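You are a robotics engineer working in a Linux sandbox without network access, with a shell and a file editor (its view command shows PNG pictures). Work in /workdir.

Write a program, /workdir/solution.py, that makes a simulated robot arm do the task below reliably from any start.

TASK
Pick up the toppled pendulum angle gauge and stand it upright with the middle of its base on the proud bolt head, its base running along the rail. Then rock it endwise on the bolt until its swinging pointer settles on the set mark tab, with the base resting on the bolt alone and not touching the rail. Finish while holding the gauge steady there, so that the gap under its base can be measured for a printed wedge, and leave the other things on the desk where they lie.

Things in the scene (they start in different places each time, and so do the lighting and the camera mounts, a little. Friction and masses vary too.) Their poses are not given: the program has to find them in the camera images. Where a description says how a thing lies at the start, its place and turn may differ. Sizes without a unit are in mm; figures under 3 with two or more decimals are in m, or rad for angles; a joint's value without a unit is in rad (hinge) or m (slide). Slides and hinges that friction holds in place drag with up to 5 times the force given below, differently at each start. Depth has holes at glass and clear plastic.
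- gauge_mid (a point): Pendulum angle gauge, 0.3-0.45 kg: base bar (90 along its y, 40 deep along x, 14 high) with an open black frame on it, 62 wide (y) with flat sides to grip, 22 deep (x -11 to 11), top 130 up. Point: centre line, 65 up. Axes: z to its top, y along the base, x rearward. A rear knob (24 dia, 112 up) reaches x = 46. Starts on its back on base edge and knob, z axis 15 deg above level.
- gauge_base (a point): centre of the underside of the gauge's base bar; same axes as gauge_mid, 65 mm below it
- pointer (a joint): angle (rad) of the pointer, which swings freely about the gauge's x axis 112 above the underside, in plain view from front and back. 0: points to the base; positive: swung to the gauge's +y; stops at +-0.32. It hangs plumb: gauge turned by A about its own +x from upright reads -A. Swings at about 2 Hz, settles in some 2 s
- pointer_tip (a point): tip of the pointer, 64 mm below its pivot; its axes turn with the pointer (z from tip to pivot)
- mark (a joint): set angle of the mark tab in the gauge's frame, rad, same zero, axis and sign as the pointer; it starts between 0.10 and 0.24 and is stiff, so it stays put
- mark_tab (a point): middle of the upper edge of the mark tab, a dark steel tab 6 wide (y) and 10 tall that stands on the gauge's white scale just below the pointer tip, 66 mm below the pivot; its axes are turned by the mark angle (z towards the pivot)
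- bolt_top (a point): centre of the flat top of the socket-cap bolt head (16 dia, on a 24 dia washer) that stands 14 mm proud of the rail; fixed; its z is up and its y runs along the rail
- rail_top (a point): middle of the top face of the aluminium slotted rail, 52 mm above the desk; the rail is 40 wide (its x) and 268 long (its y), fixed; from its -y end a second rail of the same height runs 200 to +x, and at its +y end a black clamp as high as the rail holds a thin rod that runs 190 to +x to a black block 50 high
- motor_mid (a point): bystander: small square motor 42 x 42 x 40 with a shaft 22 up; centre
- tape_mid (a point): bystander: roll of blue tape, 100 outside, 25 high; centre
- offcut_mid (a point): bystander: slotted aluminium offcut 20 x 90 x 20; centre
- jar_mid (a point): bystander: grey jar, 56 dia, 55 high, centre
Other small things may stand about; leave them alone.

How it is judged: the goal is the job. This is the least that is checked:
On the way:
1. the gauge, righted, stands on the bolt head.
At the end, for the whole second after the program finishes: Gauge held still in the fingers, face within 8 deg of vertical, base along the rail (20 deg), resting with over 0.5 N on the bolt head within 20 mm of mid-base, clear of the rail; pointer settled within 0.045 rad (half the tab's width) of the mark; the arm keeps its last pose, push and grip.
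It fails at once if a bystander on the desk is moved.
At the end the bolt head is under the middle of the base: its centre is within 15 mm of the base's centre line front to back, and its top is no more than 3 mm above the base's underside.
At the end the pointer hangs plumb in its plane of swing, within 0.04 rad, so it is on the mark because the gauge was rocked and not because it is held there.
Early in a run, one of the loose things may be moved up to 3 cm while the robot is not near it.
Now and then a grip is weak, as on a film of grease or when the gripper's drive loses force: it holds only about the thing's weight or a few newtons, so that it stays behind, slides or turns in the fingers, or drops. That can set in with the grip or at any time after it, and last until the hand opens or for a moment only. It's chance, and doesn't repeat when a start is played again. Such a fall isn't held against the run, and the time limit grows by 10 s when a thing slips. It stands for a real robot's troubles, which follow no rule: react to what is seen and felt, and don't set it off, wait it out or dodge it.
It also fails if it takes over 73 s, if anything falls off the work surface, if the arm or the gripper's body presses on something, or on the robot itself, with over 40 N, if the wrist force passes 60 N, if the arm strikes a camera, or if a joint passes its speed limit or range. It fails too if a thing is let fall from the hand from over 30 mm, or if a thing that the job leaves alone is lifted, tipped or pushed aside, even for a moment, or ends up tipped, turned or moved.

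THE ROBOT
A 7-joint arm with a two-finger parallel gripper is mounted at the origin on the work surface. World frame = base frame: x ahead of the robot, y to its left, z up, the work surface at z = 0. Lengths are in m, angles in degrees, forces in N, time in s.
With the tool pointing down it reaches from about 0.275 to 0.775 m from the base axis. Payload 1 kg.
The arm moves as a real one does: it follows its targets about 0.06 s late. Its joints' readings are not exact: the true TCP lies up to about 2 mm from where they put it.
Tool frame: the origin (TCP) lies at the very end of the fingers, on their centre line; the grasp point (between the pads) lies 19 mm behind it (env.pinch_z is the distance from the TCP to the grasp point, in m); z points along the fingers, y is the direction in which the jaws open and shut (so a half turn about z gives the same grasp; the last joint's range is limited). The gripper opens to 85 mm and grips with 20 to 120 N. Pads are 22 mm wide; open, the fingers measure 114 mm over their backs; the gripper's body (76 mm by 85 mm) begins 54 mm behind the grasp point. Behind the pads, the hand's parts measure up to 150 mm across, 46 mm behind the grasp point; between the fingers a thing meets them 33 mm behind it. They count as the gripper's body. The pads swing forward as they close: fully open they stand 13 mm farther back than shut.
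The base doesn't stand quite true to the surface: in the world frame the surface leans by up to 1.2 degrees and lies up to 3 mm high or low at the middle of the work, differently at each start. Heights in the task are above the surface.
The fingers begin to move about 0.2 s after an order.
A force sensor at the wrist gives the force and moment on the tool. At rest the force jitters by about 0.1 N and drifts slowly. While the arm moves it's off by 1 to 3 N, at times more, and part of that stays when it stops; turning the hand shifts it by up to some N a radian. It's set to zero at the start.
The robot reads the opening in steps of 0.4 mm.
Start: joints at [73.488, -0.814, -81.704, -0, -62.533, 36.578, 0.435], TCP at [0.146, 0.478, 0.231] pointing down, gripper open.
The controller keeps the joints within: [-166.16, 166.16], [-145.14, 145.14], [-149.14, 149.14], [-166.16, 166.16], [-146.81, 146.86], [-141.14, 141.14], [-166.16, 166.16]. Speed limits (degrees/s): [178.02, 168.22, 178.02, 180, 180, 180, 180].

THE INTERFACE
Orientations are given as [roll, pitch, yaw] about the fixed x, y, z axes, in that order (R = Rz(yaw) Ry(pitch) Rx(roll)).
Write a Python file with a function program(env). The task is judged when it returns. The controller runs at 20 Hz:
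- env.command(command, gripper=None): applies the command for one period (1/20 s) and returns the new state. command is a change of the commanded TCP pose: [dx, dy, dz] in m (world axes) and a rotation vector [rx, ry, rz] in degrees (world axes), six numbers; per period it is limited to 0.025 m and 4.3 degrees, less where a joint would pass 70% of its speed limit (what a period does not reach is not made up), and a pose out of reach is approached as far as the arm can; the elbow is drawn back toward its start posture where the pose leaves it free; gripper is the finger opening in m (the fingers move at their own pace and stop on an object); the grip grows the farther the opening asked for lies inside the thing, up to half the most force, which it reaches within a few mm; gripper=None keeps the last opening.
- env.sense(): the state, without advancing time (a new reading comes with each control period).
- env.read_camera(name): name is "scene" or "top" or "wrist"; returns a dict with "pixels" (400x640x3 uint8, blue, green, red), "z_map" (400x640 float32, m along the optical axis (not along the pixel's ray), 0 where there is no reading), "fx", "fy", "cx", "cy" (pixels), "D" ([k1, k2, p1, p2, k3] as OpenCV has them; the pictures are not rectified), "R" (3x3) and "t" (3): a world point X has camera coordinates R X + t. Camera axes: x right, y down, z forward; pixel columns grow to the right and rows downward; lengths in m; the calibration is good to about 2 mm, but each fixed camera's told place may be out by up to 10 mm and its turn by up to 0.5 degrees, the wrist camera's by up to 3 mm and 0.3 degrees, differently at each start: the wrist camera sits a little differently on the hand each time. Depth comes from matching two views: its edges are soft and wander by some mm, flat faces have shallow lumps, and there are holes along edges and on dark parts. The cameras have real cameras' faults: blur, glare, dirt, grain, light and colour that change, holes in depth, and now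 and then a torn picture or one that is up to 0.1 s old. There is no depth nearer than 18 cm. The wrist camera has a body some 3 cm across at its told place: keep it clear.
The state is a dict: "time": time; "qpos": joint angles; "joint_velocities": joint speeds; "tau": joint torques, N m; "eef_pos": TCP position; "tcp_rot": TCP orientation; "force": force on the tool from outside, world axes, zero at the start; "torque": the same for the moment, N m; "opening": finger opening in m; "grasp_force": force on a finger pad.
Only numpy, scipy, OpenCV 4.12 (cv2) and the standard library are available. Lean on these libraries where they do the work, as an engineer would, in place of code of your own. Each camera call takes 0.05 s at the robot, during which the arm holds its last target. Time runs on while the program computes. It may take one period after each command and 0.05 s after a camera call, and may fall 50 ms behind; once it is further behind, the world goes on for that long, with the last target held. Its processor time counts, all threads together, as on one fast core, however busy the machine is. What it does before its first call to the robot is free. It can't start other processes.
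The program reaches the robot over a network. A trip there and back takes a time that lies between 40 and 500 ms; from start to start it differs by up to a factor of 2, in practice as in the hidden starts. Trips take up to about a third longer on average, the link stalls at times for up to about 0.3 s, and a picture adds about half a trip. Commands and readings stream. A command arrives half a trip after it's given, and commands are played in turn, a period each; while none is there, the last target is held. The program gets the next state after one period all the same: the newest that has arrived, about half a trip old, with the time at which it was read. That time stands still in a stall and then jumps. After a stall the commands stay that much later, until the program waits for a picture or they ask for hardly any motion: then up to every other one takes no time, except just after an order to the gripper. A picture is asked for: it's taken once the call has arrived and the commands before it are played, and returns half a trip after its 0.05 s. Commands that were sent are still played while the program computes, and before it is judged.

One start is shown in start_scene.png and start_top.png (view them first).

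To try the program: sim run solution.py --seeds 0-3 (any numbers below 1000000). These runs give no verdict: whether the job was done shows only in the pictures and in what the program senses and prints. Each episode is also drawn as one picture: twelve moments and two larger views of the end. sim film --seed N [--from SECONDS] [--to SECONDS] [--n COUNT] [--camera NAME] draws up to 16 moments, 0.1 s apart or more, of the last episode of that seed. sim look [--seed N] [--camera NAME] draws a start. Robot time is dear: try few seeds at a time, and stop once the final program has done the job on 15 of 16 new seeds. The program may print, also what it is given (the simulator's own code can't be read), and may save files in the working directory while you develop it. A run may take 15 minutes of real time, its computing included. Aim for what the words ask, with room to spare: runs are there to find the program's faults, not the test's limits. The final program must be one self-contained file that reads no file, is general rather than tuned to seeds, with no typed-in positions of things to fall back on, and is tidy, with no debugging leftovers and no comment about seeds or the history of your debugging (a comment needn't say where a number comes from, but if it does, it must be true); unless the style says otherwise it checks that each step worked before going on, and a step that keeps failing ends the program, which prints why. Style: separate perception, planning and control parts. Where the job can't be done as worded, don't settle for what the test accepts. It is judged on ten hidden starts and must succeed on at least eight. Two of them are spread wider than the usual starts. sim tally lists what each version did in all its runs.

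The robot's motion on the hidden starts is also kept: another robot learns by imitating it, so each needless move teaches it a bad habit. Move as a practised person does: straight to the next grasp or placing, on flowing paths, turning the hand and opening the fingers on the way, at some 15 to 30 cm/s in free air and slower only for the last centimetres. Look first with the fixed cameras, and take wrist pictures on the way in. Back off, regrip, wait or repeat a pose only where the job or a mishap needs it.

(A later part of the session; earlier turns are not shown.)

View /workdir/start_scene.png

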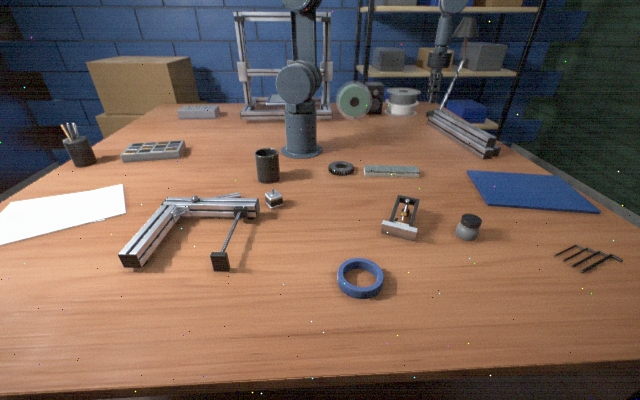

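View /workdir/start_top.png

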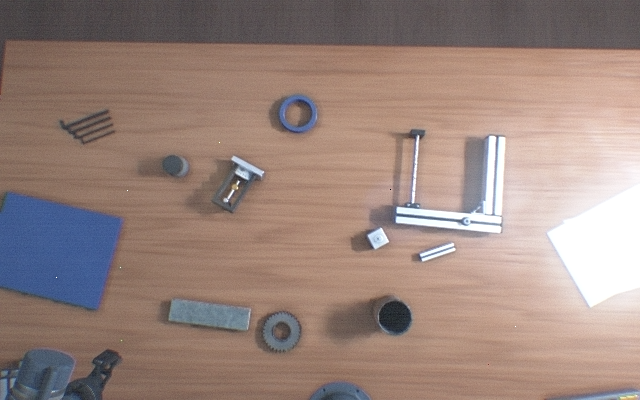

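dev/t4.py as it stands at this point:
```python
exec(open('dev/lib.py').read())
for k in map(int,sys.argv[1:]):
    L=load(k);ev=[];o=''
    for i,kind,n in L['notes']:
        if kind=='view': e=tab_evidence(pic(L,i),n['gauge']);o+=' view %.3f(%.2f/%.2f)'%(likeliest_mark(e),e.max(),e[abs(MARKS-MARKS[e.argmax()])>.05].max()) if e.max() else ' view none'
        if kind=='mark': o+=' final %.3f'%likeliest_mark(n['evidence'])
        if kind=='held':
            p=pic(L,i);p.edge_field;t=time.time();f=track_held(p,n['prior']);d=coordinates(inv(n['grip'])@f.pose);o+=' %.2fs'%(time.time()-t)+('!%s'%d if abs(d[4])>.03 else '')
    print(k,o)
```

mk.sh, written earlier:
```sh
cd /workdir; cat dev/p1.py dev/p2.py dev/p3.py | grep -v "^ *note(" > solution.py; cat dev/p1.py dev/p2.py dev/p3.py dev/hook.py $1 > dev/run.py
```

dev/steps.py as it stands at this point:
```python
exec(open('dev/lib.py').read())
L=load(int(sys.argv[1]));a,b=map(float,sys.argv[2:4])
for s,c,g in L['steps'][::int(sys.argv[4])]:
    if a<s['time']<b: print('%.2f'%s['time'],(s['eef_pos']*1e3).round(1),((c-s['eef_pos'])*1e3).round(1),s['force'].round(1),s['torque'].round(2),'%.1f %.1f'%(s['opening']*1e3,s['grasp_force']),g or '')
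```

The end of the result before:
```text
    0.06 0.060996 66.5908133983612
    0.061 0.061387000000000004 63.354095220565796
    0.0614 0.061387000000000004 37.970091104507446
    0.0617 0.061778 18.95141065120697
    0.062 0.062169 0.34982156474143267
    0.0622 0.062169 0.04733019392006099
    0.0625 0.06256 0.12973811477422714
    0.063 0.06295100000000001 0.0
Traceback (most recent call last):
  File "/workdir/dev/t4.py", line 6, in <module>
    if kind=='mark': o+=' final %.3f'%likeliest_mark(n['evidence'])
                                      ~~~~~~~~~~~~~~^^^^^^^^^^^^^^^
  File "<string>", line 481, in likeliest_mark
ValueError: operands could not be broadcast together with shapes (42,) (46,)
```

```bash
cd /workdir; python3 dev/t4.py $(seq 8 19); cat > dev/weak.py <<'E'
class _Weak:
    def __init__(s,e): s.e=e;s.n=None;s.done=False;s.g=None;s.pinch_z=e.pinch_z
    def sense(s): return s.e.sense()
    def read_camera(s,n): return s.e.read_camera(n)
    def command(s,c,gripper=None):
        if gripper is not None: s.g=gripper
        if s.n is None and s.g==SHUT: s.n=0
        if s.n is not None and not s.done:
            s.n+=1
            if s.g==OPEN or s.n>W0+WD: s.done=True;gripper=s.g
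            elif s.n>=W0:
                if s.n==W0: print('WEAK at',s.e.sense()['time'],s.e.sense()['eef_pos'].round(3))
                gripper=WC
        st=s.e.command(c,gripper)
        if s.n and not s.done and s.n>W0+12 and st['grasp_force']<.3:
            s.z=getattr(s,'z',0)+1
            if s.z>3: s.done=True
            if s.done: st=s.e.command(np.zeros(6),s.g)
        else: s.z=0
        return st
WRAP=_Weak
E
cat > dev/wk.sh <<'E'
cd /workdir; (cat dev/weak.py; echo "W0,WD,WC=$2,$3,$4") > dev/w.py; sh dev/mk.sh dev/w.py; sim run dev/run.py --seeds $1 | grep -v -E "printed|survey|1s later"
E
sh dev/wk.sh 12-13 1 999 0.06195; sh dev/wk.sh 14-15 45 999 0.06195
```

```text
8  view 0.163(0.58/0.00) 0.10s 0.09s final 0.167 0.08s 0.08s
9  view 0.110(0.21/0.00) 0.31s 0.08s final 0.111 0.37s 0.26s
10  view 0.153(0.51/0.00) 0.08s 0.08s final 0.154 0.08s 0.07s
11  view 0.185(0.21/0.00) 0.08s 0.08s final 0.194 0.07s 0.07s 0.07s 0.07s
12  view 0.192(0.51/0.00) 0.07s 0.08s final 0.192 0.07s 0.07s
13  view 0.103(0.76/0.00) 0.06s 0.19s final 0.103 0.19s 0.19s
14  view 0.131(0.33/0.00) 0.07s 0.40s![ 0.011 -0.    -0.001 -0.    -0.127  0.   ] final 0.134 0.41s 0.07s final 0.135 0.09s 0.08s
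15  view 0.141(0.77/0.00) 0.14s 0.11s view 0.156(0.73/0.15) 0.07s 0.39s final 0.147 0.26s 0.28s
16  view 0.116(0.35/0.03) 0.08s 0.21s final 0.116 0.20s 0.20s
17  view 0.209(0.32/0.00) 0.08s 0.07s final 0.205 0.07s 0.07s
18  view 0.142(0.23/0.00) 0.08s 0.09s final 0.147 0.08s 0.08s 0.08s 0.08s
19  view 0.152(0.51/0.00) 0.07s 0.09s final 0.154 0.08s 0.08s
seed 12: stopped at 16.72 s: the force at the wrist passed 60 N (16.72 s, 1.72 s of it while the program computed)
  peaks (forces smoothed over 0.04 s; joint_speed as a share of its limit): {'wrist_N': 60.36, 'joint_speed': 0.3}
    0.3 locate score=0.504
    0.3 plan B50 pick 38 target 1 place -9
    4.0 view score=0.576 d=[0.6, -9.3, 8.8, -0.1, -0.6, -0.2]
    WEAK at 5.2417 [0.446 0.16  0.037]
    7.2 held score=0.558 d=[37.5, 0.4, 5.3, -0.0, -18.5, 0.0]
    the gauge turned in the fingers as it was lifted; picking it up again
    11.1 view score=0.536 d=[-2.4, -0.1, -0.5, 0.0, 0.0, -0.0]
    11.1 plan B50 pick 38 target 1 place -9
    12.4 view score=0.557 d=[1.5, 0.7, 0.4, -0.0, -0.0, 0.1]
    15.6 held score=0.384 d=[25.6, 0.2, -2.2, -0.0, -5.3, 0.0]
    log 21
seed 13: ran (28.91 s, 1.28 s of it while the program computed)
  peaks (forces smoothed over 0.04 s; joint_speed as a share of its limit): {'wrist_N': 12.17, 'joint_speed': 0.46}
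    0.3 locate score=0.369
    0.3 plan T40 pick 58 target 0 place -7
    4.0 view score=0.604 d=[-2.8, -6.2, -39.6, 0.1, 0.5, 0.3]
    WEAK at 5.4167 [0.647 0.219 0.031]
    7.4 held score=0.583 d=[34.9, -1.9, 4.3, -0.0, -17.6, 0.0]
    the gauge turned in the fingers as it was lifted; picking it up again
    11.3 view score=0.580 d=[-0.2, -2.2, -1.3, 0.0, 0.0, -0.2]
    11.3 plan T40 pick 58 target 0 place -7
    13.0 view score=0.625 d=[-0.6, -0.1, 1.3, 0.0, -0.0, -0.0]
    16.4 held score=0.511 d=[-0.0, -1.9, -1.0, -0.0, -0.2, 0.0]
    19.5 held score=0.436 d=[-0.6, 0.0, 0.6, 0.0, 0.1, 0.0]
    19.5 rail score=0.792 d=[-8.7, -11.0, -3.6, -0.0, 0.4, -0.3]
    19.5 mark 0.100 ev 1.64 rival 0.00
    19.5 land floor=-1.968
    24.8 held score=0.425 d=[-0.8, 0.0, -2.1, 0.0, 0.4, 0.0]
    24.8 rock mark=0.102 plumb=0.101 pointer=0.101 score=0.000 x=1.283 y=1.552 pitch=-0.005 load=10.193 floor=-1.893 depth=1.851
    25.4 held score=0.425 d=[-0.7, -0.0, -2.3, -0.0, 0.4, 0.0]
    25.4 rock mark=0.102 plumb=0.101 pointer=0.101 score=0.000 x=1.255 y=1.504 pitch=-0.005 load=10.390 floor=-1.893 depth=1.717
    done: mark at 0.102 rad, pointer off by 0.001 rad, 10.4 N on the bolt
    end at 25.6 [-0.9  1.8  4.9] 66.35846257209778
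    log 22
seed 12 drawn, picture: /workdir/pics/film_32_12.png
seed 13 drawn, picture: /workdir/pics/film_32_13.png
2 run
seed 14: ran (40.86 s, 1.54 s of it while the program computed)
  peaks (forces smoothed over 0.04 s; joint_speed as a share of its limit): {'wrist_N': 50.07, 'joint_speed': 0.48}
    0.3 locate score=0.431
    0.3 plan T45 pick 77 target 0 place 10
    4.3 view score=0.530 d=[-5.7, -23.5, -10.7, -0.0, 0.1, 0.9]
    7.5 held score=0.348 d=[32.7, 1.9, -6.4, -0.0, -11.1, 0.0]
    WEAK at 8.4 [0.686 0.229 0.058]
    the gauge turned in the fingers as it was lifted; picking it up again
    11.6 view score=0.542 d=[0.1, -0.7, -1.6, 0.3, 0.0, -1.3]
    11.6 plan T40 pick 78 target 0 place 10
    13.3 view score=0.527 d=[0.1, -0.6, 0.9, 0.1, 0.0, -0.2]
    16.6 held score=0.300 d=[38.4, 1.4, -29.7, -0.0, -11.1, 0.0]
    the gauge turned in the fingers as it was lifted; picking it up again
    20.6 view score=0.514 d=[-0.5, 1.3, -0.6, 0.2, 0.0, -0.6]
    20.6 plan B55 pick -100 target 1 place 10
    24.7 view score=0.555 d=[0.8, 1.3, 0.9, -0.3, 0.1, -0.0]
    28.0 held score=0.538 d=[0.0, 1.2, 0.0, -0.0, 1.0, 0.0]
    31.6 held score=0.467 d=[-2.9, -0.9, -0.8, 0.0, 0.5, 0.0]
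    31.6 rail score=0.697 d=[-3.7, -9.0, 3.4, -0.7, 0.2, -0.0]
    31.6 mark 0.112 ev 2.70 rival 0.07
    31.6 land floor=-1.952
    36.8 held score=0.497 d=[0.9, 0.2, 1.7, -0.0, -0.7, 0.0]
    36.8 rock mark=0.118 plumb=0.117 pointer=0.131 score=0.411 x=0.869 y=-0.023 pitch=-0.011 load=8.867 floor=-2.285 depth=0.600
    37.6 held score=0.500 d=[-0.0, -0.1, -0.0, -0.0, 0.0, 0.0]
    37.6 rock mark=0.118 plumb=0.117 pointer=0.133 score=0.403 x=0.993 y=-0.051 pitch=-0.012 load=8.525 floor=-2.291 depth=0.600
    done: mark at 0.118 rad, pointer off by -0.014 rad, 8.5 N on the bolt
    end at 37.6 [ 0.2 -0.4  9.7] 68.11522722244263
    log 24
seed 15: ran (28.72 s, 1.27 s of it while the program computed)
  peaks (forces smoothed over 0.04 s; joint_speed as a share of its limit): {'wrist_N': 21.11, 'joint_speed': 0.4}
    0.2 locate score=0.482
    0.2 plan B65 pick -24 target 1 place -13
    3.1 view score=0.568 d=[1.5, -0.6, -2.2, 0.0, 0.2, 0.0]
    6.2 held score=0.499 d=[-0.1, -2.0, -1.5, 0.0, 0.5, 0.0]
    WEAK at 6.975 [0.432 0.336 0.081]
    the gauge has left the fingers; picking it up again
    11.7 view score=0.059 d=[5.4, 25.4, 36.0, -0.6, 0.0, 2.4]
    12.1 locate score=0.504
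    12.1 plan B65 pick -16 target 1 place -13
    14.5 view score=0.536 d=[0.9, 0.2, -2.6, 0.2, -0.1, 0.3]
    17.6 held score=0.538 d=[-1.3, -2.1, -0.1, 0.0, 1.1, 0.0]
    20.5 held score=0.503 d=[-1.0, -0.4, 2.8, -0.0, 0.3, 0.0]
    20.5 rail score=0.682 d=[0.7, 0.6, 1.5, -0.1, 0.1, -0.2]
    20.5 mark 0.152 ev 2.49 rival 0.04
    20.5 land floor=0.521
    25.0 held score=0.476 d=[1.0, 0.2, -2.2, -0.0, -0.5, 0.0]
    25.0 rock mark=0.151 plumb=0.150 pointer=0.144 score=0.289 x=-0.117 y=0.700 pitch=-0.006 load=5.683 floor=0.540 depth=1.613
    25.7 held score=0.482 d=[0.1, -0.0, -0.2, 0.0, 0.1, 0.0]
    25.7 rock mark=0.151 plumb=0.151 pointer=0.145 score=0.290 x=0.033 y=0.685 pitch=-0.004 load=17.974 floor=0.428 depth=1.231
    done: mark at 0.151 rad, pointer off by 0.006 rad, 18.0 N on the bolt
    end at 25.7 [ 2.2 -3.6 13.8] 66.93461537361145
    log 23
seed 14 drawn, picture: /workdir/pics/film_34_14.png
seed 15 drawn, picture: /workdir/pics/film_34_15.png
2 run
```

```bash
cd /workdir; python3 dev/steps.py 21 13 17 1; python3 - <<'E'
exec(open('dev/lib.py').read())
for k in (8,9,10,13,21,24):
    L=load(k);print(k,[(s['time'].__round__(1),(coordinates(inv(tool_of(s))@inv(pic(L,i).view))[:3]*1e3).round(1).tolist()) for i,(n,c,s) in enumerate(L['pics']) if n=='wrist'])
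o=[]
for k in(21,24):
  L=load(k)
  for i,kind,n in L['notes']:
    if kind=='held' and n['score']<.4:
        p=pic(L,i);o.append(draw(p,[(GAUGE_EDGES,p.tool@n['grip'],[(GAUGE,p.tool@n['grip'])])],3,(230,60,440,330)))
cv2.imwrite('dev/o.png',np.hstack(o))
E
```

View /workdir/dev/o.png

```text
13.03 [450.3 161.2  91. ] [ -1.1  -0.4 -20.9] [0.6 0.5 0.1] [-0.25  0.26 -0.04] 84.8 0.0 
13.08 [449.5 161.2  89.2] [ -0.5  -0.7 -24.4] [-0.3  0.4 -0.2] [-0.25  0.29 -0.04] 84.8 0.0 
13.10 [449.3 161.2  88.8] [ -0.6  -1.  -29.3] [-0.5  1.  -0. ] [-0.23  0.29 -0.02] 84.8 0.0 
13.15 [449.9 161.5  87.8] [ -1.5  -1.5 -33.6] [-0.   0.9  0.2] [-0.22  0.26 -0.03] 84.8 0.0 
13.22 [451.1 161.8  85.2] [ -3.   -2.  -36.1] [0.2 0.6 0.7] [-0.21  0.22 -0.03] 84.8 0.0 
13.28 [450.6 161.5  79.5] [ -2.6  -1.8 -35.1] [ 0.5  0.3 -0.2] [-0.22  0.26 -0.03] 84.8 0.0 
13.33 [449.7 161.   74.1] [ -2.   -1.5 -33.8] [ 0.7  1.3 -0.4] [-0.23  0.27 -0.03] 84.8 0.0 
13.39 [448.8 160.5  67.4] [ -1.2  -1.1 -30.5] [-0.1  1.  -0.3] [-0.24  0.29 -0.03] 84.8 0.0 
13.43 [448.4 160.3  63.6] [ -0.9  -0.9 -29.4] [-0.1  0.6 -0.4] [-0.25  0.29 -0.03] 84.8 0.0 
13.45 [448.1 160.1  60.8] [ -0.7  -0.8 -28.5] [-0.   0.8 -0.6] [-0.25  0.29 -0.03] 84.8 0.0 
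13.50 [447.7 159.8  55.5] [ -0.4  -0.6 -24.5] [-0.4 -0.  -0.5] [-0.25  0.32 -0.03] 84.8 0.0 
13.58 [447.8 159.4  48.2] [ -0.5  -0.2 -17.9] [ 0.7  0.7 -0.7] [-0.25  0.31 -0.02] 84.8 0.0 
13.64 [448.  159.2  43.9] [ -0.7   0.  -13.8] [-0.1  0.5 -0.6] [-0.25  0.31 -0.03] 84.8 0.0 
13.69 [448.  159.   40.5] [ -0.7   0.2 -10.4] [-0.5  0.1  0.3] [-0.25  0.3  -0.02] 84.8 0.0 
13.74 [447.9 158.9  37.4] [-0.6  0.3 -7.4] [ 0.1 -0.2  0.2] [-0.26  0.32 -0.04] 84.8 0.0 0.045
13.79 [447.7 158.9  35. ] [-0.4  0.3 -4.9] [-0.3  0.3 -0.2] [-0.26  0.32 -0.04] 84.8 0.0 0.045
13.84 [447.6 159.   33.1] [-0.3  0.2 -3.1] [0.  0.7 0.1] [-0.27  0.32 -0.03] 84.8 0.0 0.045
13.89 [447.6 159.1  32. ] [-0.3  0.1 -2. ] [-0.2  0.7  0.4] [-0.26  0.32 -0.03] 84.8 0.0 0.045
13.94 [447.6 159.3  31.5] [-0.3 -0.  -1.5] [0.2 1.  0.1] [-0.26  0.3  -0.03] 84.8 0.0 0.045
13.99 [447.6 159.3  31.2] [-0.3 -0.1 -1.1] [0.2 0.6 0.1] [-0.25  0.31 -0.03] 84.8 0.0 0.045
14.04 [447.5 159.3  30.9] [-0.2 -0.1 -0.9] [ 0.3  0.8 -0. ] [-0.25  0.31 -0.03] 84.8 0.0 0.045
14.09 [447.4 159.3  30.8] [-0.1 -0.1 -0.7] [0.  0.8 0.1] [-0.25  0.31 -0.02] 84.8 0.0 0.045
14.14 [447.4 159.3  30.7] [-0.1 -0.1 -0.6] [ 0.4  0.6 -0. ] [-0.26  0.32 -0.03] 81.7 0.0 0.045
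14.18 [447.3 159.3  30.5] [-0.  -0.  -0.5] [ 0.1  0.8 -0.1] [-0.25  0.3  -0.03] 76.2 0.0 0.045
14.23 [447.3 159.3  30.5] [ 0.  -0.  -0.4] [0.3 0.7 0.2] [-0.26  0.3  -0.03] 69.2 0.0 0.045
14.28 [447.3 159.3  30.4] [ 0.  -0.  -0.4] [-0.   0.6  0.1] [-0.26  0.31 -0.04] 63.3 0.0 0.045
14.32 [447.5 159.3  30.6] [-0.2 -0.1 -0.5] [-1.3 -0.2  2.9] [-0.2   0.22 -0.04] 61.0 66.9 0.045
14.35 [447.6 159.4  30.6] [-0.3 -0.2 -0.5] [-0.4 -0.1  2.3] [-0.26  0.23 -0.06] 61.0 67.0 0.045
14.40 [447.6 159.4  30.6] [-0.3 -0.2 -0.5] [-0.6 -0.1  2. ] [-0.26  0.23 -0.07] 61.0 67.0 0.045
14.47 [447.6 159.4  30.6] [-0.2 -0.1 -0.5] [-0.4  0.   2.5] [-0.26  0.22 -0.08] 61.0 67.0 
14.52 [447.6 159.4  30.6] [-0.3 -0.2 -0.1] [-0.6 -0.1  2.4] [-0.26  0.24 -0.08] 61.0 67.0 
14.57 [447.5 159.4  30.5] [-0.2 -0.2  1.1] [0.5 1.  0.5] [-0.21  0.23 -0.04] 61.8 28.3 
14.63 [447.4 159.4  30.3] [-0.1 -0.2  3.3] [0.3 0.5 0.8] [-0.27  0.19 -0.07] 61.8 8.5 
14.68 [447.4 159.4  30.2] [-0.  -0.1  6.4] [0.5 0.4 0.6] [-0.3   0.17 -0.1 ] 61.8 7.8 
14.73 [447.3 159.4  30.2] [ 0.  -0.2 10.3] [0.7 0.  0.7] [-0.31  0.17 -0.12] 61.8 7.7 
14.79 [447.3 159.4  30.1] [ 0.  -0.2 14.9] [0.8 0.3 0.7] [-0.31  0.18 -0.12] 61.8 7.7 
14.83 [447.3 159.4  30.2] [ 0.  -0.2 19.5] [1.4 0.4 0.8] [-0.32  0.12 -0.15] 61.8 7.6 
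14.88 [446.4 159.8  30.1] [ 0.9 -0.6 23.4] [ 0.5  0.8 -0.5] [-0.38  0.19 -0.13] 61.8 7.7 
14.94 [445.1 159.8  31.3] [ 2.2 -0.6 25.2] [ 0.1  0.6 -1.4] [-0.34  0.31 -0.01] 61.8 7.6 
14.98 [444.9 159.3  33.7] [ 2.4 -0.1 24.8] [-0.8  0.7 -1.8] [-0.29  0.38  0.06] 61.8 7.0 
15.01 [445.  159.   35.8] [ 2.3  0.2 23.8] [-0.6  0.7 -2. ] [-0.28  0.39  0.06] 61.8 6.2 
15.06 [445.6 158.8  41.2] [ 1.7  0.4 18.8] [-0.6  0.7 -1.4] [-0.23  0.4   0.08] 61.8 4.8 
15.14 [447.7 158.9  51.8] [-0.4  0.3  8.3] [-0.8  1.5  0.2] [-0.22  0.34  0.02] 61.8 5.1 
15.19 [449. 159.  57.] [-1.7  0.3  3. ] [0.3 1.4 0.4] [-0.21  0.25 -0.02] 57.5 0.0 
15.79 [448.  159.6  61.6] [-0.7 -0.4 -1.5] [ 0.1  1.  -0. ] [-0.26  0.3  -0.03] 45.0 0.0 
15.84 [448.  159.6  61.6] [-0.7 -0.4 -1.6] [-0.1  0.7 -0. ] [-0.26  0.3  -0.03] 45.0 0.0 
15.89 [448.  159.5  61.5] [-0.7 -0.3 -1.8] [-0.1  0.8 -0.2] [-0.27  0.31 -0.03] 45.0 0.0 
15.93 [448.  159.5  61.5] [-0.7 -0.3 -2.3] [ 0.1  0.8 -0.2] [-0.27  0.3  -0.03] 45.0 0.0 
15.98 [448.  159.4  61.5] [-0.7 -0.2 -3.1] [-0.2  0.8  0.1] [-0.27  0.3  -0.03] 45.0 0.0 
16.03 [448.  159.4  61.5] [-0.7 -0.2 -4.1] [-0.1  1.   0.1] [-0.26  0.3  -0.03] 45.0 0.0 
16.07 [448.  159.4  61.5] [-0.7 -0.2 -5.5] [-0.2  1.  -0.1] [-0.26  0.31 -0.03] 45.0 0.0 
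16.12 [448.  159.4  61.4] [-0.6 -0.2 -7.1] [0.  0.5 0.2] [-0.26  0.3  -0.03] 45.0 0.0 
16.18 [448.  159.4  61.5] [-0.7 -0.2 -9. ] [-0.3  0.6  0.2] [-0.27  0.3  -0.03] 45.0 0.0 
16.23 [448.  159.4  61.5] [ -0.7  -0.2 -11.1] [ 0.   0.8 -0.1] [-0.26  0.3  -0.03] 45.0 0.0 
16.27 [448.  159.4  61.4] [ -0.7  -0.2 -13.2] [-0.1  0.8  0.5] [-0.26  0.3  -0.04] 45.0 0.0 
16.35 [448.  159.2  60.3] [ -0.7   0.1 -14.2] [0.4 0.9 0.5] [-0.24  0.3  -0.03] 45.0 0.0 
16.38 [447.9 159.   59.2] [ -0.6   0.2 -15.2] [0.6 0.5 0.5] [-0.27  0.29 -0.04] 45.0 0.0 
16.43 [447.5 159.4  57.1] [ -0.2  -0.1 -15.3] [-3.6 -2.4 10. ] [-0.04 -0.14 -0.11] 45.0 5.2 
16.49 [449.4 160.1  56.7] [ -2.1  -0.9 -17. ] [-5.1 -1.  25.3] [ 1.09 -0.84  0.19] 45.0 11.6 
16.54 [451.  160.6  56.5] [ -3.   -1.1 -11.2] [-7.3 -1.3 34.1] [ 1.62 -1.23  0.28] 45.0 15.7 
16.57 [452.1 160.9  56.4] [-3.4 -1.1 -5.4] [-8.6 -1.1 40.1] [ 2.02 -1.52  0.37] 45.0 18.5 
8 [(4.6, [71.7, -14.4, -144.3]), (7.5, [71.4, -14.1, -143.6]), (10.8, [71.2, -14.3, -143.1]), (16.1, [71.4, -14.1, -143.7]), (16.6, [71.5, -14.1, -143.6]), (18.4, [71.5, -14.1, -143.6])]
9 [(4.2, [71.6, -14.0, -143.5]), (7.3, [71.4, -14.0, -143.5]), (11.1, [70.5, -14.1, -144.2]), (16.0, [71.5, -14.1, -143.6]), (16.7, [71.5, -14.1, -143.6]), (18.6, [71.5, -14.1, -143.6])]
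10 [(5.3, [71.6, -14.2, -143.5]), (8.3, [71.4, -14.1, -143.6]), (12.2, [71.3, -14.7, -143.6]), (17.2, [71.5, -14.1, -143.6]), (17.9, [71.5, -14.1, -143.6]), (19.6, [71.5, -14.1, -143.6])]
13 [(4.0, [71.5, -14.2, -143.6]), (7.4, [71.6, -14.1, -143.6]), (10.4, [73.0, -13.9, -145.3]), (15.7, [71.5, -14.1, -143.6]), (16.4, [71.5, -14.1, -143.6]), (18.3, [71.5, -14.1, -143.6])]
21 [(4.0, [71.5, -14.1, -143.7]), (7.2, [71.5, -13.9, -143.6]), (11.1, [71.7, -14.0, -143.6]), (12.4, [72.7, -14.8, -144.1]), (15.6, [71.8, -13.7, -143.7])]
24 [(4.3, [71.5, -14.3, -143.6]), (7.5, [71.6, -14.0, -143.6]), (11.6, [70.0, -13.2, -145.5]), (13.3, [70.9, -15.0, -140.8]), (16.6, [71.5, -14.1, -143.6]), (20.6, [71.4, -14.0, -144.3]), (24.7, [71.8, -14.2, -145.1]), (28.0, [71.2, -14.0, -143.7]), (31.6, [72.5, -14.2, -142.4]), (36.8, [71.4, -14.1, -143.6]), (37.6, [71.5, -14.1, -143.6]), (39.5, [71.5, -14.1, -143.6])]
```

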